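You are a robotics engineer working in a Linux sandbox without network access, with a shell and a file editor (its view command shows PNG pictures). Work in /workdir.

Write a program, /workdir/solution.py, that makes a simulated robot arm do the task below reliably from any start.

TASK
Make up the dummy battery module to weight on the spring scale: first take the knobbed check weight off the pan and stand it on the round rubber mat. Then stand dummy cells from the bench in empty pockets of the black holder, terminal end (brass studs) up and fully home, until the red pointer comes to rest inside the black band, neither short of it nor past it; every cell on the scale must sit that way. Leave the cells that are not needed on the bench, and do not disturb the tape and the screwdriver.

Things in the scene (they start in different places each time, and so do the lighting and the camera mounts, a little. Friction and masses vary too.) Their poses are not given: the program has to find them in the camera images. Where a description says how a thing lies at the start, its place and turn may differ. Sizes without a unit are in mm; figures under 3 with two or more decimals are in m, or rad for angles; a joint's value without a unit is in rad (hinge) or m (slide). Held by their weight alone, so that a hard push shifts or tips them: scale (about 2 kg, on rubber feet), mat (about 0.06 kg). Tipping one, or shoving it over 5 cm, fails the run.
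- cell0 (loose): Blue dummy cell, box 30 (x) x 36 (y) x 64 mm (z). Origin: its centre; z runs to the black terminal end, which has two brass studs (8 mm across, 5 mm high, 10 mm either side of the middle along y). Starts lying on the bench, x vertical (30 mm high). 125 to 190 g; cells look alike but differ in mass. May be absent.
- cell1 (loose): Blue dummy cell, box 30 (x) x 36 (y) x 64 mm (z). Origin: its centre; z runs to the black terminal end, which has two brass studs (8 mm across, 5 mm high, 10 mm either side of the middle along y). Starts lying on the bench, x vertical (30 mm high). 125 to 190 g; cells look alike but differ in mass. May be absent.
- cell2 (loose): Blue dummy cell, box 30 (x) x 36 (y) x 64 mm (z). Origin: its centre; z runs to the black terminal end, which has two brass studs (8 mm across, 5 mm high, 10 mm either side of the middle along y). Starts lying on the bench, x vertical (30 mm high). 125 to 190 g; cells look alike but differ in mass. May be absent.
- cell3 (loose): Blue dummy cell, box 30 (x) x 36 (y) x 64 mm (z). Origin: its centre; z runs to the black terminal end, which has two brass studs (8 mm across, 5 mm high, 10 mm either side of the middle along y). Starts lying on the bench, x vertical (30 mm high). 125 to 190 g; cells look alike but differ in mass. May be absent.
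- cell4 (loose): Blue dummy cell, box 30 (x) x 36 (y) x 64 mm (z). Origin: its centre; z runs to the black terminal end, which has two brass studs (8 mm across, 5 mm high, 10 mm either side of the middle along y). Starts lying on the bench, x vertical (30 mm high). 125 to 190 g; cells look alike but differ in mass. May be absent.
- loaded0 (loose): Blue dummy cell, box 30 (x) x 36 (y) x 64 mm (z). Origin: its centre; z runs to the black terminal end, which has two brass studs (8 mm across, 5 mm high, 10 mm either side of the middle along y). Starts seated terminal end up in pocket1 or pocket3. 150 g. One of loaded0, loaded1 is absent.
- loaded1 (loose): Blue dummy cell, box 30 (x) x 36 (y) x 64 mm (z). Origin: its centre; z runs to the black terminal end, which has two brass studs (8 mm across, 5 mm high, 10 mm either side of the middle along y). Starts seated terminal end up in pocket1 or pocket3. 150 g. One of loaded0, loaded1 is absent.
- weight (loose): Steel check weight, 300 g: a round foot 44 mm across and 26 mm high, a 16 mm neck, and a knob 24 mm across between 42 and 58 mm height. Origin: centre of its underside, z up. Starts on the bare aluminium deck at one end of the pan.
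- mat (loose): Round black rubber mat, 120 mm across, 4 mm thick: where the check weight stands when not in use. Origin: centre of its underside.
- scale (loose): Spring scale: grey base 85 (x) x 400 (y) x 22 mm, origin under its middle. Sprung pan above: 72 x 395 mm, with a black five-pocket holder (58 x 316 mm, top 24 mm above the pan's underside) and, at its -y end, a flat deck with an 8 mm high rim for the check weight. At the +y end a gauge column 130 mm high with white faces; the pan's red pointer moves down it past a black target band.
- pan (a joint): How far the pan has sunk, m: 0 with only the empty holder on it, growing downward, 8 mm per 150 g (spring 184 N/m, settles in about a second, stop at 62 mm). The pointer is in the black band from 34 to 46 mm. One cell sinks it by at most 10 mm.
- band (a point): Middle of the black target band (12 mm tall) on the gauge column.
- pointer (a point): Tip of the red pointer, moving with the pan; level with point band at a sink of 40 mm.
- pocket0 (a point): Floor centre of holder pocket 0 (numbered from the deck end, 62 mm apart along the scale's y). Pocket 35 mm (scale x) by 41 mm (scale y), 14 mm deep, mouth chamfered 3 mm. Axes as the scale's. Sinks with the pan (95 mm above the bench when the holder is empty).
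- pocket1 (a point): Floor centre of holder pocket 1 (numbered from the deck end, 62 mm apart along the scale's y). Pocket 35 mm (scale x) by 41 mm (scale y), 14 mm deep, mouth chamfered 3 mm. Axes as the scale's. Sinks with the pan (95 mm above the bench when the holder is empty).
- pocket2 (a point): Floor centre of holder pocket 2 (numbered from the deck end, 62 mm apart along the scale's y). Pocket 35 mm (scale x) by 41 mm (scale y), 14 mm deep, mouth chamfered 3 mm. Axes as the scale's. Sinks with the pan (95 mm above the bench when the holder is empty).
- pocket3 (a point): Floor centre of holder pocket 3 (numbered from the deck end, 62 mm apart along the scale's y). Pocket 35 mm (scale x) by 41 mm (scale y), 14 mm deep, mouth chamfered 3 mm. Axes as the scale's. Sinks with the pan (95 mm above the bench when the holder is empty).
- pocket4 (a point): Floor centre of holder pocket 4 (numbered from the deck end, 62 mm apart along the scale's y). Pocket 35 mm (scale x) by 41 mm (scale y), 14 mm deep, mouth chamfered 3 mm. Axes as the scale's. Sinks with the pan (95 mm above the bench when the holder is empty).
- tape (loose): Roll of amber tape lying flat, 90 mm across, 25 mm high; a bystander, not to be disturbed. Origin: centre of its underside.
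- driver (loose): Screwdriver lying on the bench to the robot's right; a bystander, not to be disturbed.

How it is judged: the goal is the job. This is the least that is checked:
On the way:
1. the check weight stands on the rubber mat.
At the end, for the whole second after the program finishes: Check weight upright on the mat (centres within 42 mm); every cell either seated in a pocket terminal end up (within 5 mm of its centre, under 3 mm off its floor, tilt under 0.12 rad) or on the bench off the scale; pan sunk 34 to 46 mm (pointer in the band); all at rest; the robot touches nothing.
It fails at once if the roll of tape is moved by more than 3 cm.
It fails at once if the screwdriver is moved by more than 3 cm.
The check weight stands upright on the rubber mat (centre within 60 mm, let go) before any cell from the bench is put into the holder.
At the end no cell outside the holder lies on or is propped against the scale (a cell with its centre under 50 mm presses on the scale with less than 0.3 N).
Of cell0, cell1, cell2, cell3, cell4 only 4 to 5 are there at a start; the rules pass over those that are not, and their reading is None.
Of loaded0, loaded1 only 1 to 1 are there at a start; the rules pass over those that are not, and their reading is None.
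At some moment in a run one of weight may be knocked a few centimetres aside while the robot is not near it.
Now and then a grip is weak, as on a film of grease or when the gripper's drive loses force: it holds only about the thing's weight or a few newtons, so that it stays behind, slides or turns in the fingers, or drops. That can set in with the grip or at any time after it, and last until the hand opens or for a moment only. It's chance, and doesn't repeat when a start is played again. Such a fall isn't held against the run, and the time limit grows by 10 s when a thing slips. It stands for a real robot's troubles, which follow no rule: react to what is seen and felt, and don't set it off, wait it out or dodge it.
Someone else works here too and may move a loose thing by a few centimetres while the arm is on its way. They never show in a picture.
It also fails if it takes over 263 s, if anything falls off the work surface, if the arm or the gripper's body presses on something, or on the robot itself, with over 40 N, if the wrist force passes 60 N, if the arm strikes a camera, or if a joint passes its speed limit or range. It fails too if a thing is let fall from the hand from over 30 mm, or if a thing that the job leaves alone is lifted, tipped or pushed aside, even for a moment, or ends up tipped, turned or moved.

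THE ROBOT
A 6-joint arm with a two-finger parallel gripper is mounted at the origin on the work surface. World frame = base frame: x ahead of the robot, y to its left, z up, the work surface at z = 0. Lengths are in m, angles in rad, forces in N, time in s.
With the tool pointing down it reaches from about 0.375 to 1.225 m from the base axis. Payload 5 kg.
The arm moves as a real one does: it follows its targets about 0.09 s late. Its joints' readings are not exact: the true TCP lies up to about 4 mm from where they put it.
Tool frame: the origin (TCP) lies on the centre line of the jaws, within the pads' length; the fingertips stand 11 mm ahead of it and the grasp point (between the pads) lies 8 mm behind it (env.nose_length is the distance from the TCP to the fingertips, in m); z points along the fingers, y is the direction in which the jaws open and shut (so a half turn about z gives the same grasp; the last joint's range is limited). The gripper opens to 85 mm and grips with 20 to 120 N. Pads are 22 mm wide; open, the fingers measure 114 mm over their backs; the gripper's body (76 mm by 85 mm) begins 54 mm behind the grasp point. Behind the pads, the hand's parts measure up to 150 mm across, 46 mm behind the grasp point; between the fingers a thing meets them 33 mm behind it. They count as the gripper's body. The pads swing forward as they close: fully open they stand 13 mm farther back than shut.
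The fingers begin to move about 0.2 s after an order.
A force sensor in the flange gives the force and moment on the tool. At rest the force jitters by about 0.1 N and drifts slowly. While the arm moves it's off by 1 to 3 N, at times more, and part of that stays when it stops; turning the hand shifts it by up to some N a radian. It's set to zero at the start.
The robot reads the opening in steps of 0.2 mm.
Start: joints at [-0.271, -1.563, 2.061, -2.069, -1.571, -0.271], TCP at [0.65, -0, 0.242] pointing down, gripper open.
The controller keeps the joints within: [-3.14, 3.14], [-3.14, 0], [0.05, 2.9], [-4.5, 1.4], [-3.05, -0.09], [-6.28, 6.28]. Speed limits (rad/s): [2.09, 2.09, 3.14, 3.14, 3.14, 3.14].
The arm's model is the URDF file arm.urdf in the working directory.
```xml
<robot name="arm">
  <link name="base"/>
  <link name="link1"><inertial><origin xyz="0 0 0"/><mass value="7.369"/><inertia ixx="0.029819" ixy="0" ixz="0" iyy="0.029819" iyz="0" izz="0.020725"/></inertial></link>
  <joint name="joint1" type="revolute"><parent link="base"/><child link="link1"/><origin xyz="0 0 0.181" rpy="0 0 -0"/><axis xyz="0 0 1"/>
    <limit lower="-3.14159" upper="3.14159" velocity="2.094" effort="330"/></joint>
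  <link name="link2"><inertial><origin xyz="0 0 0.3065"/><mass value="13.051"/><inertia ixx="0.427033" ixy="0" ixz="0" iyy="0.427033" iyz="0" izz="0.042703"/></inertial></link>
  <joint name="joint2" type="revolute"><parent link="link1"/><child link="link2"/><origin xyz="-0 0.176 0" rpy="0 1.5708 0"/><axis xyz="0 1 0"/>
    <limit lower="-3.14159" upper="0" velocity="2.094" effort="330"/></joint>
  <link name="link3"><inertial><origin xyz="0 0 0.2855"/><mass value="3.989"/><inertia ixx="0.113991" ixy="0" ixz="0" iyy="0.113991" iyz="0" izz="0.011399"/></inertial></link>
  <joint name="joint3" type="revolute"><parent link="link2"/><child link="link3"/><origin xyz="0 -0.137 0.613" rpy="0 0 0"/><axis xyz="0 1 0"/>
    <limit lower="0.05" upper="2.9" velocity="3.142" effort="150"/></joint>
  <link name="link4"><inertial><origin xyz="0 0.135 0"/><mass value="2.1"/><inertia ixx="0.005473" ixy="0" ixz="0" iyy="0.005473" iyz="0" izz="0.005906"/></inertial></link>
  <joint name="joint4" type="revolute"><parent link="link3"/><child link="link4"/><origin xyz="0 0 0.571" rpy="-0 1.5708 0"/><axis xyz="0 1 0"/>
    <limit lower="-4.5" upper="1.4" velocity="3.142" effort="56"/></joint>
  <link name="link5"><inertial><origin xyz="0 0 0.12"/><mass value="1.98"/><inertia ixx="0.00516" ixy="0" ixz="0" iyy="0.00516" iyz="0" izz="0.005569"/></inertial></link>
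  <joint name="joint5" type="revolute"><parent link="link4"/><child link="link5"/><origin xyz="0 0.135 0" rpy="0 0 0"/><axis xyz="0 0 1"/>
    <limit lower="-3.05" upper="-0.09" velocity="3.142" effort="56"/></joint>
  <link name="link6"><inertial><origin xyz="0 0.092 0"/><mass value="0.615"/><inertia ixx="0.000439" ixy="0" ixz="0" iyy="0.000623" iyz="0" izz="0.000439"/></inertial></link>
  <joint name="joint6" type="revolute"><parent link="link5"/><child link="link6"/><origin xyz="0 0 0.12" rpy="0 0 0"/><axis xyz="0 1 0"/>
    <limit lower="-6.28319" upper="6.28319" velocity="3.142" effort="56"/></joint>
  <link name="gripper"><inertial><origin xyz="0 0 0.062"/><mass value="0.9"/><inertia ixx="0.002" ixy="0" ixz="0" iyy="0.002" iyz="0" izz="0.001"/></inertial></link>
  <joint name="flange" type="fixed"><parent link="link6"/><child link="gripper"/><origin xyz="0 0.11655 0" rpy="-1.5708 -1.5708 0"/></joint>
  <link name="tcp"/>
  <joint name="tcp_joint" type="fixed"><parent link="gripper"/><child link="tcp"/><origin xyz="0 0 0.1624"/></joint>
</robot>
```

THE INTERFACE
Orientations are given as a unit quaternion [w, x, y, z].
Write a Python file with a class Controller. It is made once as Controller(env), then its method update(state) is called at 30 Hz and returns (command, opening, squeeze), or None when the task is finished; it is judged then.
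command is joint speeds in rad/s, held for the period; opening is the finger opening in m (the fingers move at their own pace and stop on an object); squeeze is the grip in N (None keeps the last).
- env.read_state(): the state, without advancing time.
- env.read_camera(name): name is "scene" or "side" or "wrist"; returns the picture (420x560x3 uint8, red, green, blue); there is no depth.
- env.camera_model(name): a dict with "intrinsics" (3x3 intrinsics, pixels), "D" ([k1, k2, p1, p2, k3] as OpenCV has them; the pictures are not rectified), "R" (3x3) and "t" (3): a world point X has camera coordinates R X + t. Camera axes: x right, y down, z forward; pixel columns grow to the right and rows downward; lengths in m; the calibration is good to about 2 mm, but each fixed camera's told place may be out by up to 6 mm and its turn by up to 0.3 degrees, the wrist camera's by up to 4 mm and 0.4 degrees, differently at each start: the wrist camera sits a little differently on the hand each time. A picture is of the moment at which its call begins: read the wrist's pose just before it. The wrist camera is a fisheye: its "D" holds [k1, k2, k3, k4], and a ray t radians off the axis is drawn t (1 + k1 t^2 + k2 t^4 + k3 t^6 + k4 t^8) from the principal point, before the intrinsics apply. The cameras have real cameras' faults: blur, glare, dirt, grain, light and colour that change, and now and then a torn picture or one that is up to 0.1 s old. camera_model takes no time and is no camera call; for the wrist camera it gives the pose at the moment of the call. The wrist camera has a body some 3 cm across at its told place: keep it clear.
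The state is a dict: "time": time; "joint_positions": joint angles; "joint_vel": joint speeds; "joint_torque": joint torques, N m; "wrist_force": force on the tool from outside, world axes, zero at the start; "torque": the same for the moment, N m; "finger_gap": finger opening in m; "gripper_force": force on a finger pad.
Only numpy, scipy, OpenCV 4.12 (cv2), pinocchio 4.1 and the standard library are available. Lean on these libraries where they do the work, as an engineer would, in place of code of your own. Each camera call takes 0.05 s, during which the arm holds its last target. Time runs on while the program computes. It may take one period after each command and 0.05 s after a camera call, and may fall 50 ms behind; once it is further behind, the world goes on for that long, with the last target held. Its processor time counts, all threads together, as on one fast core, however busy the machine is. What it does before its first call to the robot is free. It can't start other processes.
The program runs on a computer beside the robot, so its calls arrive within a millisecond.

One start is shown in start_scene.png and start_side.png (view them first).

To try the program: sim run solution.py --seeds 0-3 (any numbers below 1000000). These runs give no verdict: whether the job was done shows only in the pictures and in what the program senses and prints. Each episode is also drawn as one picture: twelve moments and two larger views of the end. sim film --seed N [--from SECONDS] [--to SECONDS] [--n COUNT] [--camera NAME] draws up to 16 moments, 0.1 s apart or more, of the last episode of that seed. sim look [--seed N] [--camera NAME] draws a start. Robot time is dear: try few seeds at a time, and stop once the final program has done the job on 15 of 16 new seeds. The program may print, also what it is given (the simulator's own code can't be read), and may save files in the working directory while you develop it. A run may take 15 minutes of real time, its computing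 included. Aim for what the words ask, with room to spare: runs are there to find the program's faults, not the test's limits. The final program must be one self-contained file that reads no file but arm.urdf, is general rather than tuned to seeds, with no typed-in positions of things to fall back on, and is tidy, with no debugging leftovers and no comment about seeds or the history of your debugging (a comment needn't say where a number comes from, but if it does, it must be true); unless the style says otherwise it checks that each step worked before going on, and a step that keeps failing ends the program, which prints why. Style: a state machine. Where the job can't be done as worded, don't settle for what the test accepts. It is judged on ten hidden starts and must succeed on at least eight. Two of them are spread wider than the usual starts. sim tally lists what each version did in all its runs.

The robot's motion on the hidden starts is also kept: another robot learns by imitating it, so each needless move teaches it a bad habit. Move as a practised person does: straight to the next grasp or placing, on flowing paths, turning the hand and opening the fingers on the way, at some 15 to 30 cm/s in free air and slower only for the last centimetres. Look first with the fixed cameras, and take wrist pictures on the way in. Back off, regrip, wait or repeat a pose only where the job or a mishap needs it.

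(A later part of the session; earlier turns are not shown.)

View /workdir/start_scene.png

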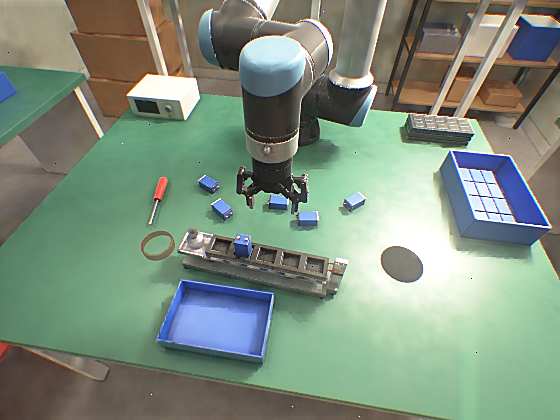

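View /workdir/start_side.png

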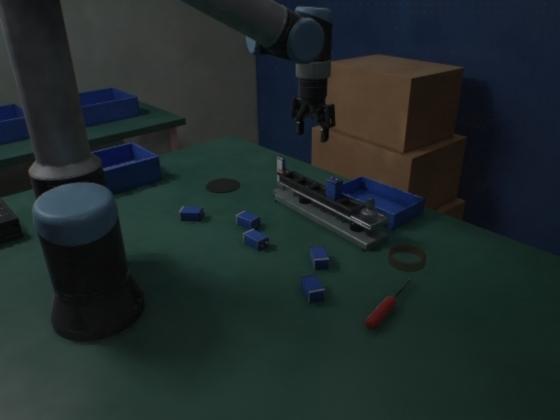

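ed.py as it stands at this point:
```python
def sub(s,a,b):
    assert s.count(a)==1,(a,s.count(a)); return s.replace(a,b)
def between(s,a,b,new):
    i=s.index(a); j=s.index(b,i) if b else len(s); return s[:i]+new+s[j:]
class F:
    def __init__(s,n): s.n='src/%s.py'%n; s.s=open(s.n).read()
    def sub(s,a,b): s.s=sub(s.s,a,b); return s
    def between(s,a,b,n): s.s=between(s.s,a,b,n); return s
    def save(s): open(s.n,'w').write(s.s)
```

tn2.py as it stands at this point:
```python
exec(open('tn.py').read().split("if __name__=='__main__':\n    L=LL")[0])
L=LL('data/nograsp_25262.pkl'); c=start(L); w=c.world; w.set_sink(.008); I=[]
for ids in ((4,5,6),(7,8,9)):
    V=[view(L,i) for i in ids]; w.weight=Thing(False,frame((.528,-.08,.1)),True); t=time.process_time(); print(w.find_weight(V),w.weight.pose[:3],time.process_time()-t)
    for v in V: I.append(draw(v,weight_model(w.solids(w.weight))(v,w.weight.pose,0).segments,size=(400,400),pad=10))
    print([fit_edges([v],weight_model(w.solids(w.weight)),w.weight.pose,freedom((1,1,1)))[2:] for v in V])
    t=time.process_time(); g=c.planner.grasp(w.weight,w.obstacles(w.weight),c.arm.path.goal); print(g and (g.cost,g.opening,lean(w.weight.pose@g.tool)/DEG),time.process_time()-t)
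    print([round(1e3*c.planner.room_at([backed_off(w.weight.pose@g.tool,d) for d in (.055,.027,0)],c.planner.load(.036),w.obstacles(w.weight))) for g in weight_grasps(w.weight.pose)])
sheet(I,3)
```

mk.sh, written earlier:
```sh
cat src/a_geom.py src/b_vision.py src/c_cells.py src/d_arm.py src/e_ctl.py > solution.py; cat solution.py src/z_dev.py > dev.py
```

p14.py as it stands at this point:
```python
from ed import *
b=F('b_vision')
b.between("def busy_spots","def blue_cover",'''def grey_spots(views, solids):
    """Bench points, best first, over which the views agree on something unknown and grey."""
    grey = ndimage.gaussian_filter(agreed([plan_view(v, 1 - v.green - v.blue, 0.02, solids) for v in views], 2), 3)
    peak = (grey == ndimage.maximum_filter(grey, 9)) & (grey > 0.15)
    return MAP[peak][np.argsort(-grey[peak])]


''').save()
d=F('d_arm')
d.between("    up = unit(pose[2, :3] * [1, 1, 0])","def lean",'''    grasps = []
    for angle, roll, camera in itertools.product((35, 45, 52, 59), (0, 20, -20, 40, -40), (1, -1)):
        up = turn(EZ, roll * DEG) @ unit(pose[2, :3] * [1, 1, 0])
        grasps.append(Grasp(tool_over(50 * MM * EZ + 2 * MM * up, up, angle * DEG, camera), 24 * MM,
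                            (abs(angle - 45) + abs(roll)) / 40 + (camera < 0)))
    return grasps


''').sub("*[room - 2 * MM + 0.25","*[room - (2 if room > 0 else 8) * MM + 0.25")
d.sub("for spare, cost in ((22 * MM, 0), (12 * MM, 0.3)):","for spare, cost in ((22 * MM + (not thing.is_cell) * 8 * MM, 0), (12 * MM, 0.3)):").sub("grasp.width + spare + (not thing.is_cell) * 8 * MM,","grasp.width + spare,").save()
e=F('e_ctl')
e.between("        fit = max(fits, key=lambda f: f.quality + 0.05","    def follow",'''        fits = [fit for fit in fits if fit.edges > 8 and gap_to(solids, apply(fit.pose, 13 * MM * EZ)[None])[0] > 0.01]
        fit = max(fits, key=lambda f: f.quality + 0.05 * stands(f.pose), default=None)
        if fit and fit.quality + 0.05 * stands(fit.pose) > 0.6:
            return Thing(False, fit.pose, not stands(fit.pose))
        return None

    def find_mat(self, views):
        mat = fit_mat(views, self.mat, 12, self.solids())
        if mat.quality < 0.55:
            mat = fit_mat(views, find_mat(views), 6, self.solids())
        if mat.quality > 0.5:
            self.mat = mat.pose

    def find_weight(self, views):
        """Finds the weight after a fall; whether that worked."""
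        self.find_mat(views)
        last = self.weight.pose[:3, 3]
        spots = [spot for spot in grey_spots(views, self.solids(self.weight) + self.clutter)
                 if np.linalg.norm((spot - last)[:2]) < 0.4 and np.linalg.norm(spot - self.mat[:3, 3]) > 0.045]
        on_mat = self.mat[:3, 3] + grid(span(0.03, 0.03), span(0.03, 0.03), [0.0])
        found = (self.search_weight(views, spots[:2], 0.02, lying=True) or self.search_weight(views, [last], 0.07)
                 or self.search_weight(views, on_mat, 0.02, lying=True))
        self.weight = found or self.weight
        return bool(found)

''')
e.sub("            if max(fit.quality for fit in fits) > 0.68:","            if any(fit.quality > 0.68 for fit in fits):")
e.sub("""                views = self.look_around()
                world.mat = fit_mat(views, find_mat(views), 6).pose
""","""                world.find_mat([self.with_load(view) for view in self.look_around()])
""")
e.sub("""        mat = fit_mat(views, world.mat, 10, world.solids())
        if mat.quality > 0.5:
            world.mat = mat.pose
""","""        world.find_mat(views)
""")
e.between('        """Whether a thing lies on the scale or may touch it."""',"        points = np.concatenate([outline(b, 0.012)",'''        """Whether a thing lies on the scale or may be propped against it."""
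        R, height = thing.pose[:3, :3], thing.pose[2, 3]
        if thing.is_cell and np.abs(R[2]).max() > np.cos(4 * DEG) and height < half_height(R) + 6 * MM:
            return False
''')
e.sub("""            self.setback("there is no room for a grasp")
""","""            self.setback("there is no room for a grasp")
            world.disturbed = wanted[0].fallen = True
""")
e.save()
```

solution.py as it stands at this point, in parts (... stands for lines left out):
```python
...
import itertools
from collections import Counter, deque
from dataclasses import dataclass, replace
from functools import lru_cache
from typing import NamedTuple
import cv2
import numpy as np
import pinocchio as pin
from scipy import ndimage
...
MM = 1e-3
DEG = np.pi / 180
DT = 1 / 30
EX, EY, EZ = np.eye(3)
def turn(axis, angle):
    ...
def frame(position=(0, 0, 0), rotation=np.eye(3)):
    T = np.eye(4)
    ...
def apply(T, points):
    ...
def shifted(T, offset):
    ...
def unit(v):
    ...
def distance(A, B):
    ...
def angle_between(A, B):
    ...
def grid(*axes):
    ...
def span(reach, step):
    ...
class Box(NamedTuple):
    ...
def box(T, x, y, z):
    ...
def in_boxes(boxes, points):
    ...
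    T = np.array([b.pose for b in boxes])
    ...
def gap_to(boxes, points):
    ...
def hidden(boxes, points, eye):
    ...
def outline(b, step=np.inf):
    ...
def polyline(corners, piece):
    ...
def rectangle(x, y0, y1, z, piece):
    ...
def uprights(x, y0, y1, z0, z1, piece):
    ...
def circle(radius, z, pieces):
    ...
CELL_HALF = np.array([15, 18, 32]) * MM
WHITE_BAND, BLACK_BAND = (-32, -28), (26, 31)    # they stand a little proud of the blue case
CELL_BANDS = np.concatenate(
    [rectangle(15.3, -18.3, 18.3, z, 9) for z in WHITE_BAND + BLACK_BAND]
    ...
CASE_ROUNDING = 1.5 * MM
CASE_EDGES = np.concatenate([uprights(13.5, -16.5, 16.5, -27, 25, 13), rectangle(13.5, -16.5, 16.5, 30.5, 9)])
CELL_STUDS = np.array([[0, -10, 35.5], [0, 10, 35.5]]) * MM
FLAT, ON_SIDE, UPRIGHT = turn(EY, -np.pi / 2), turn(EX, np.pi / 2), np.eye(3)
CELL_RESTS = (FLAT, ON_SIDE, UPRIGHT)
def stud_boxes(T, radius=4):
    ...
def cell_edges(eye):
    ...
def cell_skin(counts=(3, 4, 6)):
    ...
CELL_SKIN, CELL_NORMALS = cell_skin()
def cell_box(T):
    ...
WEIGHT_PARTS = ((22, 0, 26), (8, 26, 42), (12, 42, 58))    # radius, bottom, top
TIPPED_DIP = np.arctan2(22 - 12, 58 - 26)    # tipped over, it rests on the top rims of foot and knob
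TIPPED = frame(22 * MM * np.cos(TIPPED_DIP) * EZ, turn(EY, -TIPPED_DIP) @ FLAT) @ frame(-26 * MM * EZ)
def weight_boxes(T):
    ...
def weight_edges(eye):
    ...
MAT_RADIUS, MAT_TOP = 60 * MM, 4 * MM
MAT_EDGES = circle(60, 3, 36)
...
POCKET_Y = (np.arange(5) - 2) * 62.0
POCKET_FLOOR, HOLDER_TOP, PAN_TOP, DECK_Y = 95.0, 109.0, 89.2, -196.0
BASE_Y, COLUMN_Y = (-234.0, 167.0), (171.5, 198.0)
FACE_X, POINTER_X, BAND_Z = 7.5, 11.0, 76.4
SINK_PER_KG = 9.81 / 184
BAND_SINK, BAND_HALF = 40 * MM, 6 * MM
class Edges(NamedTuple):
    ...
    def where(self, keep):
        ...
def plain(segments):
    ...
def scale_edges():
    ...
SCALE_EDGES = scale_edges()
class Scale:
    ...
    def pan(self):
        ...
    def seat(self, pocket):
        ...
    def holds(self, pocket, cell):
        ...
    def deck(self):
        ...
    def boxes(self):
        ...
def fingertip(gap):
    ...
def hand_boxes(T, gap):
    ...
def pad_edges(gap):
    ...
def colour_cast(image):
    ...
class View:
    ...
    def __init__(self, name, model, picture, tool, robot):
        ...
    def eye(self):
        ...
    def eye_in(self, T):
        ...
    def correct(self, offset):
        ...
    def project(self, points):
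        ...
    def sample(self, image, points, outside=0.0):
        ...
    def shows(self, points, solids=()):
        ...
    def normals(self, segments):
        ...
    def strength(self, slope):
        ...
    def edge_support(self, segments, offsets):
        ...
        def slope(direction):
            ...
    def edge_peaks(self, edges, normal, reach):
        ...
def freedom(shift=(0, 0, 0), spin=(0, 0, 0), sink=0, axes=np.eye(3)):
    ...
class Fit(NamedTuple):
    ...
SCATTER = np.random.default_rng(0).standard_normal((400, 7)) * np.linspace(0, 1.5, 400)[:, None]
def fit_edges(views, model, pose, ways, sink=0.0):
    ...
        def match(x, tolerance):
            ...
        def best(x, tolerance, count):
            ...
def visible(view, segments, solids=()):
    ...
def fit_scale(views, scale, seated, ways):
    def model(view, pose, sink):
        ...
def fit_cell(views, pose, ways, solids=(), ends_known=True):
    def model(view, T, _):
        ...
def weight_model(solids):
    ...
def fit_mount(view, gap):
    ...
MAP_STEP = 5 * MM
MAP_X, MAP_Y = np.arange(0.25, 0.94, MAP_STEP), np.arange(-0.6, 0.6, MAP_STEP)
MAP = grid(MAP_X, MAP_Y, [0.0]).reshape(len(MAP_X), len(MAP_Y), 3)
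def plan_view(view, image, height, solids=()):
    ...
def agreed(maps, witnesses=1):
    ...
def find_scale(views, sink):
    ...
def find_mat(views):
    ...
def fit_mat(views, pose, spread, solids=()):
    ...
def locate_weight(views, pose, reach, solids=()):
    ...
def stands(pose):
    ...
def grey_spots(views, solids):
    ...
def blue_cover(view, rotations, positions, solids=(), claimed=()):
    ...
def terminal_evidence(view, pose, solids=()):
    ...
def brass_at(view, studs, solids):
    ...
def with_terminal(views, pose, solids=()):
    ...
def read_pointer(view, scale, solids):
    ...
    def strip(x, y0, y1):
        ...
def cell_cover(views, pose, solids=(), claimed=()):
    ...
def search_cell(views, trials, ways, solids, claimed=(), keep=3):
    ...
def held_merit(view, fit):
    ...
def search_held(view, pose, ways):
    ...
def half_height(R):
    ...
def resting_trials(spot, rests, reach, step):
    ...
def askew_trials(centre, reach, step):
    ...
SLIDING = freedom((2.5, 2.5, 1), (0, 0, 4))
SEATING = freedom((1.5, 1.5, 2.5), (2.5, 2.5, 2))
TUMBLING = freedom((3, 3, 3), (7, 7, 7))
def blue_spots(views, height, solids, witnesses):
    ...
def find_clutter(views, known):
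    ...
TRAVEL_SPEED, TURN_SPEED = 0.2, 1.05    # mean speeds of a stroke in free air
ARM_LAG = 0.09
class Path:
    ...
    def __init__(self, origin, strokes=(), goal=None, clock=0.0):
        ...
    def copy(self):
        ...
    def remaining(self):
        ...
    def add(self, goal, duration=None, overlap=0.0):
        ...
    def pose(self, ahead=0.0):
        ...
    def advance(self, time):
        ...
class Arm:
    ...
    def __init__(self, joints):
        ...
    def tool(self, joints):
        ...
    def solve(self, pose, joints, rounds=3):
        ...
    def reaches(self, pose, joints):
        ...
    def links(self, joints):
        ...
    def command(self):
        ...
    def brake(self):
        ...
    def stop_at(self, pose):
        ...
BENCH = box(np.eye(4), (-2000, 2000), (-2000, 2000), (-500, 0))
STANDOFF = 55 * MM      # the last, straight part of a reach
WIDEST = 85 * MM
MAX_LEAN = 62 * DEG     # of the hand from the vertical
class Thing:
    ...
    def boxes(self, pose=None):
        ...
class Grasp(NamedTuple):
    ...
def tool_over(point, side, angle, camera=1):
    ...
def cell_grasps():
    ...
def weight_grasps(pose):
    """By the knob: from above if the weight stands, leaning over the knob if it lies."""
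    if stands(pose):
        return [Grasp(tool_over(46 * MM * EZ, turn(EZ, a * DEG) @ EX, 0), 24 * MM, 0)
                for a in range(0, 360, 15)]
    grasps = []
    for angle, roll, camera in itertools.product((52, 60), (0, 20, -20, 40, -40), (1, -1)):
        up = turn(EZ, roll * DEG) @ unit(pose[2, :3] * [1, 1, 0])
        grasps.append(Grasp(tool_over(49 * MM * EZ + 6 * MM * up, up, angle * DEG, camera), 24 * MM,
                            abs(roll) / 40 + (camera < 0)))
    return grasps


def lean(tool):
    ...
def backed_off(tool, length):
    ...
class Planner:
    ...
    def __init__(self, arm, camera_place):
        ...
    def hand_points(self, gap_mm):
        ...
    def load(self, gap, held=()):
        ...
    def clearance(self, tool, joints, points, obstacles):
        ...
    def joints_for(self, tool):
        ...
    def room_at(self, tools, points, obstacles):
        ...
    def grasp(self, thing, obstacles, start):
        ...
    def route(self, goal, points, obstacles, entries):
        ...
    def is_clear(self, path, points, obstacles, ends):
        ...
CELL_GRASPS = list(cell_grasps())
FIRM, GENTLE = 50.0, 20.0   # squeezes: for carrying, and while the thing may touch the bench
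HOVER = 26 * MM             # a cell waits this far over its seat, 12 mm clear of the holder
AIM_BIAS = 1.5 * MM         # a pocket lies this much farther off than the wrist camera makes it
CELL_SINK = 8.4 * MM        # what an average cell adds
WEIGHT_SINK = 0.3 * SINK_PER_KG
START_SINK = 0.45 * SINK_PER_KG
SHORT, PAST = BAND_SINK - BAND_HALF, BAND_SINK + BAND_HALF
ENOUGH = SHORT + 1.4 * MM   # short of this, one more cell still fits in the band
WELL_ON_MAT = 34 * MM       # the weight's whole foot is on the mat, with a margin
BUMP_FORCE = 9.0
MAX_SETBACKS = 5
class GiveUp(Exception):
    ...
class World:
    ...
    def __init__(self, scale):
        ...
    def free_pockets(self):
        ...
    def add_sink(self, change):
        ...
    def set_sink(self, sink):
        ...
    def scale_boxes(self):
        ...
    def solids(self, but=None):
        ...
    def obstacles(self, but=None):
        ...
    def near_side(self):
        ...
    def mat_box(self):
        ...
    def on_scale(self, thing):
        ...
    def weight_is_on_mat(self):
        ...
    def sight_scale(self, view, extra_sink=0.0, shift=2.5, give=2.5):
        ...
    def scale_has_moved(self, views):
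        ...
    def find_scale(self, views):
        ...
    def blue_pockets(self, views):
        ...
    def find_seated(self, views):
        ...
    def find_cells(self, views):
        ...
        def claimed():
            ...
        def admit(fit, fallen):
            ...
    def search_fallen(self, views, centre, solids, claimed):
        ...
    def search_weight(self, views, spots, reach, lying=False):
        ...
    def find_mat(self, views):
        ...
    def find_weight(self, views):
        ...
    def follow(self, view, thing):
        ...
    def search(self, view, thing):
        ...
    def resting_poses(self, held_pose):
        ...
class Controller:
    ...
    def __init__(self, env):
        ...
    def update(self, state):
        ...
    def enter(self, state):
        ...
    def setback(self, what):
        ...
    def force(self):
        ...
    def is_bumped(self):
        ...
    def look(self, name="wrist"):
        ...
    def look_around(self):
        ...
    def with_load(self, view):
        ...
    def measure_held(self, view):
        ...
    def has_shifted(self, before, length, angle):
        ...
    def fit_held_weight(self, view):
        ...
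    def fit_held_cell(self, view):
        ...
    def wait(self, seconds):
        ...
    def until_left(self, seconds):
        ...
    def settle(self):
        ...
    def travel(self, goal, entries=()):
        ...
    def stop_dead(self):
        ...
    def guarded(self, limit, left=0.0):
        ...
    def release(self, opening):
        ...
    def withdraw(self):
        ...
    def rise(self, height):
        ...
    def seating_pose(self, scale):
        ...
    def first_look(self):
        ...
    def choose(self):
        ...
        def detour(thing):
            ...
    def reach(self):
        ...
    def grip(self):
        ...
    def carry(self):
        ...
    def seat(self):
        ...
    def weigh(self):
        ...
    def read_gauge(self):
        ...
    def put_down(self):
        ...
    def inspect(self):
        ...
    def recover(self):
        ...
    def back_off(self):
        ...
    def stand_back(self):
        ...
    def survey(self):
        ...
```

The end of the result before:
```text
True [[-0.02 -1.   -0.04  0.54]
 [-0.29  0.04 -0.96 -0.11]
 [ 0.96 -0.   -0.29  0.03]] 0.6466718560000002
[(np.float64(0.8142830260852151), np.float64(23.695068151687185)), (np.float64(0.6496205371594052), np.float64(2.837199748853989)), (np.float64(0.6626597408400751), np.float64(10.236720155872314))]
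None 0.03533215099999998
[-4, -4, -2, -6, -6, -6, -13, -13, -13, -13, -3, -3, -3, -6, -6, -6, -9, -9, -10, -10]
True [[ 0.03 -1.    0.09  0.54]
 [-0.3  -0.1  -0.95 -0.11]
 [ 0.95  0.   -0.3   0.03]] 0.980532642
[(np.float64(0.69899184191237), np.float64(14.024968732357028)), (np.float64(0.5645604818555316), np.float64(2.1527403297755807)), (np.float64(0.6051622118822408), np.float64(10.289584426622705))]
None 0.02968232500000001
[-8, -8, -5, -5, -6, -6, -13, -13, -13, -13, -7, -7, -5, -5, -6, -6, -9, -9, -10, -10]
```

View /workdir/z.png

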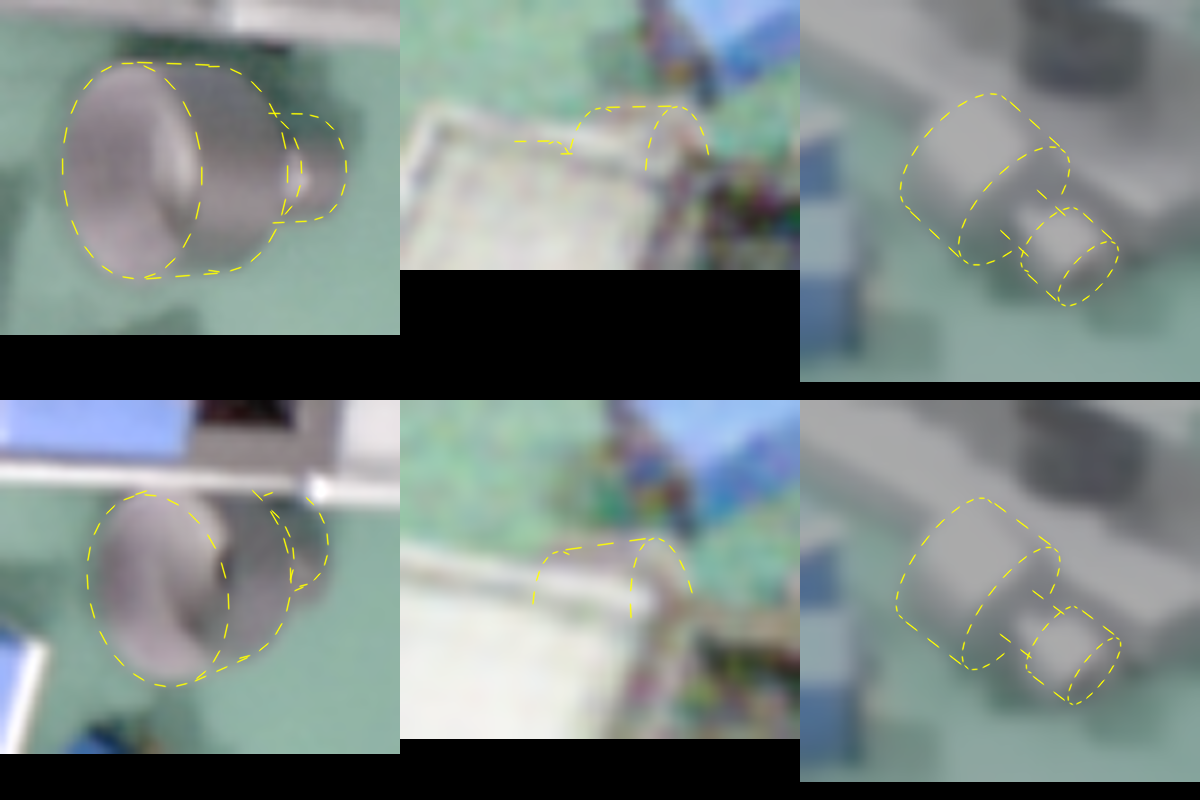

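```bash
cd /workdir && cat > p16.py <<'E'
from ed import *
d=F('d_arm')
d.between('    """By the knob: from above',"    if stands(pose):",'    """By the knob from above if the weight stands; by knob or foot, leaning over the knob, if it lies."""\n')
d.between("        grasps.append(Grasp(tool_over(49","    return grasps",'''        for height, width, rise in ((49, 24, 6), (18, 44, 1)):
            grasps.append(Grasp(tool_over((height * EZ + rise * up) * MM, up, angle * DEG, camera), width * MM,
                                abs(roll) / 40 + (camera < 0) + (width < 30) / 2))
''').save()
E
python3 p16.py; sh mk.sh; cat >> tn2.py <<'E'
for yaw in (0,90,180,270):
    w.weight.pose=frame((.42,.35,0),turn(EZ,yaw*DEG))@TIPPED; g=c.planner.grasp(w.weight,w.obstacles(w.weight),c.arm.path.goal); print(g and (g.cost,g.opening,lean(w.weight.pose@g.tool)/DEG))
    print([round(1e3*c.planner.room_at([backed_off(w.weight.pose@g.tool,d) for d in (.055,.027,0)],c.planner.load(g.width+.012),w.obstacles(w.weight))) for g in weight_grasps(w.weight.pose)])
E
python3 tn2.py | grep -v '^ \|^\[(np'
```

```text
True [[-0.02 -1.   -0.04  0.54]
None 0.06250572200000004
[-4, -3, -4, -3, -2, -1, -6, -5, -6, -10, -6, -10, -13, -8, -13, -10, -13, -9, -13, -9, -3, -3, -3, -3, -3, -1, -6, -1, -6, -6, -6, -6, -9, -8, -9, -8, -10, -10, -10, -10]
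True [[ 0.03 -1.    0.09  0.54]
None 0.061415640999999965
[-8, -3, -8, -3, -5, -2, -5, -2, -6, -10, -6, -10, -13, -8, -13, -9, -13, -10, -13, -10, -7, -3, -7, -3, -5, -2, -5, -2, -6, -6, -6, -6, -9, -3, -9, -5, -10, -10, -10, -10]
(np.float64(0.24791352209632594), 0.074, np.float64(47.354024636328795))
[3, 6, 3, 6, -3, 1, -3, 1, -1000, -1000, -1000, -1000, -13, -11, -13, -11, -1000, -1000, -1000, -1000, 5, 12, 5, 12, -3, 1, -3, 1, -1000, -1000, -1000, -1000, -9, -8, -9, -8, -1000, -1000, -1000, -1000]
(np.float64(0.5198182136287136), 0.074, np.float64(47.354024636328795))
[-6, 10, -6, 10, -1000, -1000, -1000, -1000, -9, 1, -9, 1, -1000, -1000, -1000, -1000, -25, -18, -25, -18, 4, 12, 4, 12, -1000, -1000, -1000, -1000, -6, 1, -6, 1, -1000, -1000, -1000, -1000, -13, -8, -13, -9]
(np.float64(0.9424765524170732), 0.074, np.float64(47.354024636328795))
[5, 12, 5, 12, -35, -28, -35, -28, -3, 1, -3, 1, -61, -46, -61, -46, -13, -11, -13, -11, 5, 12, 5, 12, -21, 0, -21, 0, -3, 1, -3, 1, -37, -17, -37, -17, -9, -8, -9, -8]
(np.float64(0.5198205218255841), 0.074, np.float64(47.354024636328795))
[5, 12, -1, 12, -3, 1, -4, 1, -3, 1, -4, 1, -13, -11, -13, -11, -13, -11, -13, -11, 5, 12, 5, 12, -3, 1, -3, 1, -3, 1, -3, 1, -9, -8, -9, -8, -9, -8, -9, -8]
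```

```bash
cd /workdir && cat > p17.py <<'E'
from ed import *
d=F('d_arm')
d.between("    grasps = []\n    for angle, roll","def lean",'''    up = unit(pose[2, :3] * [1, 1, 0])
    return [Grasp(tool_over((height * EZ + rise * up) * MM, up, 60 * DEG, camera), width * MM, cost + (camera < 0))
            for height, rise, width, cost in ((18, 1, 44, 0), (49, 6, 24, 0.5)) for camera in (1, -1)]


''').save()
E
python3 p17.py; sh mk.sh; . ./fn.sh; mkdrop "{'26462':[('put_down',1,1.35),('seat',1,0.3),('seat',3,0.15)],'17278':[('put_down',1,1.2),('seat',1,0.2),('seat',3,1.15)],'97168':[('seat',1,0.1),('seat',3,0.22)]}"; sim run drop.py --seeds 4,8,0
```

```text
seed 4: ran (50.29 s, 3.27 s of it while the program computed)
  peaks (forces smoothed over 0.04 s; joint_speed as a share of its limit): {'wrist_N': 11.18, 'joint_speed': 0.68}
  printed:
    INJECTED drop at 4.9 [561.  16. 139.]
    5.3 s: a thing slipped from the fingers
    INJECTED drop at 19.8 [ 635. -103.  166.]
    20.4 s: the cell was not over its pocket
    21.6 s: the cell was not over its pocket
    INJECTED drop at 22.0 [ 642. -105.  189.]
    22.4 s: a thing slipped from the fingers
    Done: 5 cells seated, pointer at 40.4 mm.
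    log 26462
seed 8: ran (61.18 s, 45.16 s of it while the program computed)
  peaks (forces smoothed over 0.04 s; joint_speed as a share of its limit): {'wrist_N': 3.52, 'joint_speed': 0.33}; upsets: ['weight knocked at 25.6 s']
  printed:
    INJECTED drop at 4.9 [555. -30. 153.]
    5.2 s: a thing slipped from the fingers
    6.6 s: the weight was not found
    14.9 s: the weight was not found
    24.1 s: the weight was not found
    33.1 s: the weight was not found
    42.7 s: the weight was not found
    52.1 s: the weight was not found
    Stopped: the weight was not found, 6 times.
    log 17278
seed 0: ran (77.95 s, 6.48 s of it while the program computed)
  peaks (forces smoothed over 0.04 s; joint_speed as a share of its limit): {'wrist_N': 9.08, 'joint_speed': 0.69}; upsets: ['weight knocked at 45.2 s']
  printed:
    INJECTED drop at 14.8 [ 637. -140.  180.]
    15.2 s: a thing slipped from the fingers
    16.5 s: a cell is missing
    18.7 s: a cell is missing
    INJECTED drop at 35.6 [621. -81. 156.]
    40.5 s: a cell had to be put down on the bench
    55.5 s: the pointer is short of the band and no cell or pocket is left
    57.5 s: the pointer is short of the band and no cell or pocket is left
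    69.4 s: the weight had been knocked aside
    Done: 5 cells seated, pointer at 39.8 mm.
    log 97168
seed 0 drawn, picture: /workdir/pics/film_27_0.png
seed 4 drawn, picture: /workdir/pics/film_27_4.png
seed 8 drawn, picture: /workdir/pics/film_27_8.png
3 run
```

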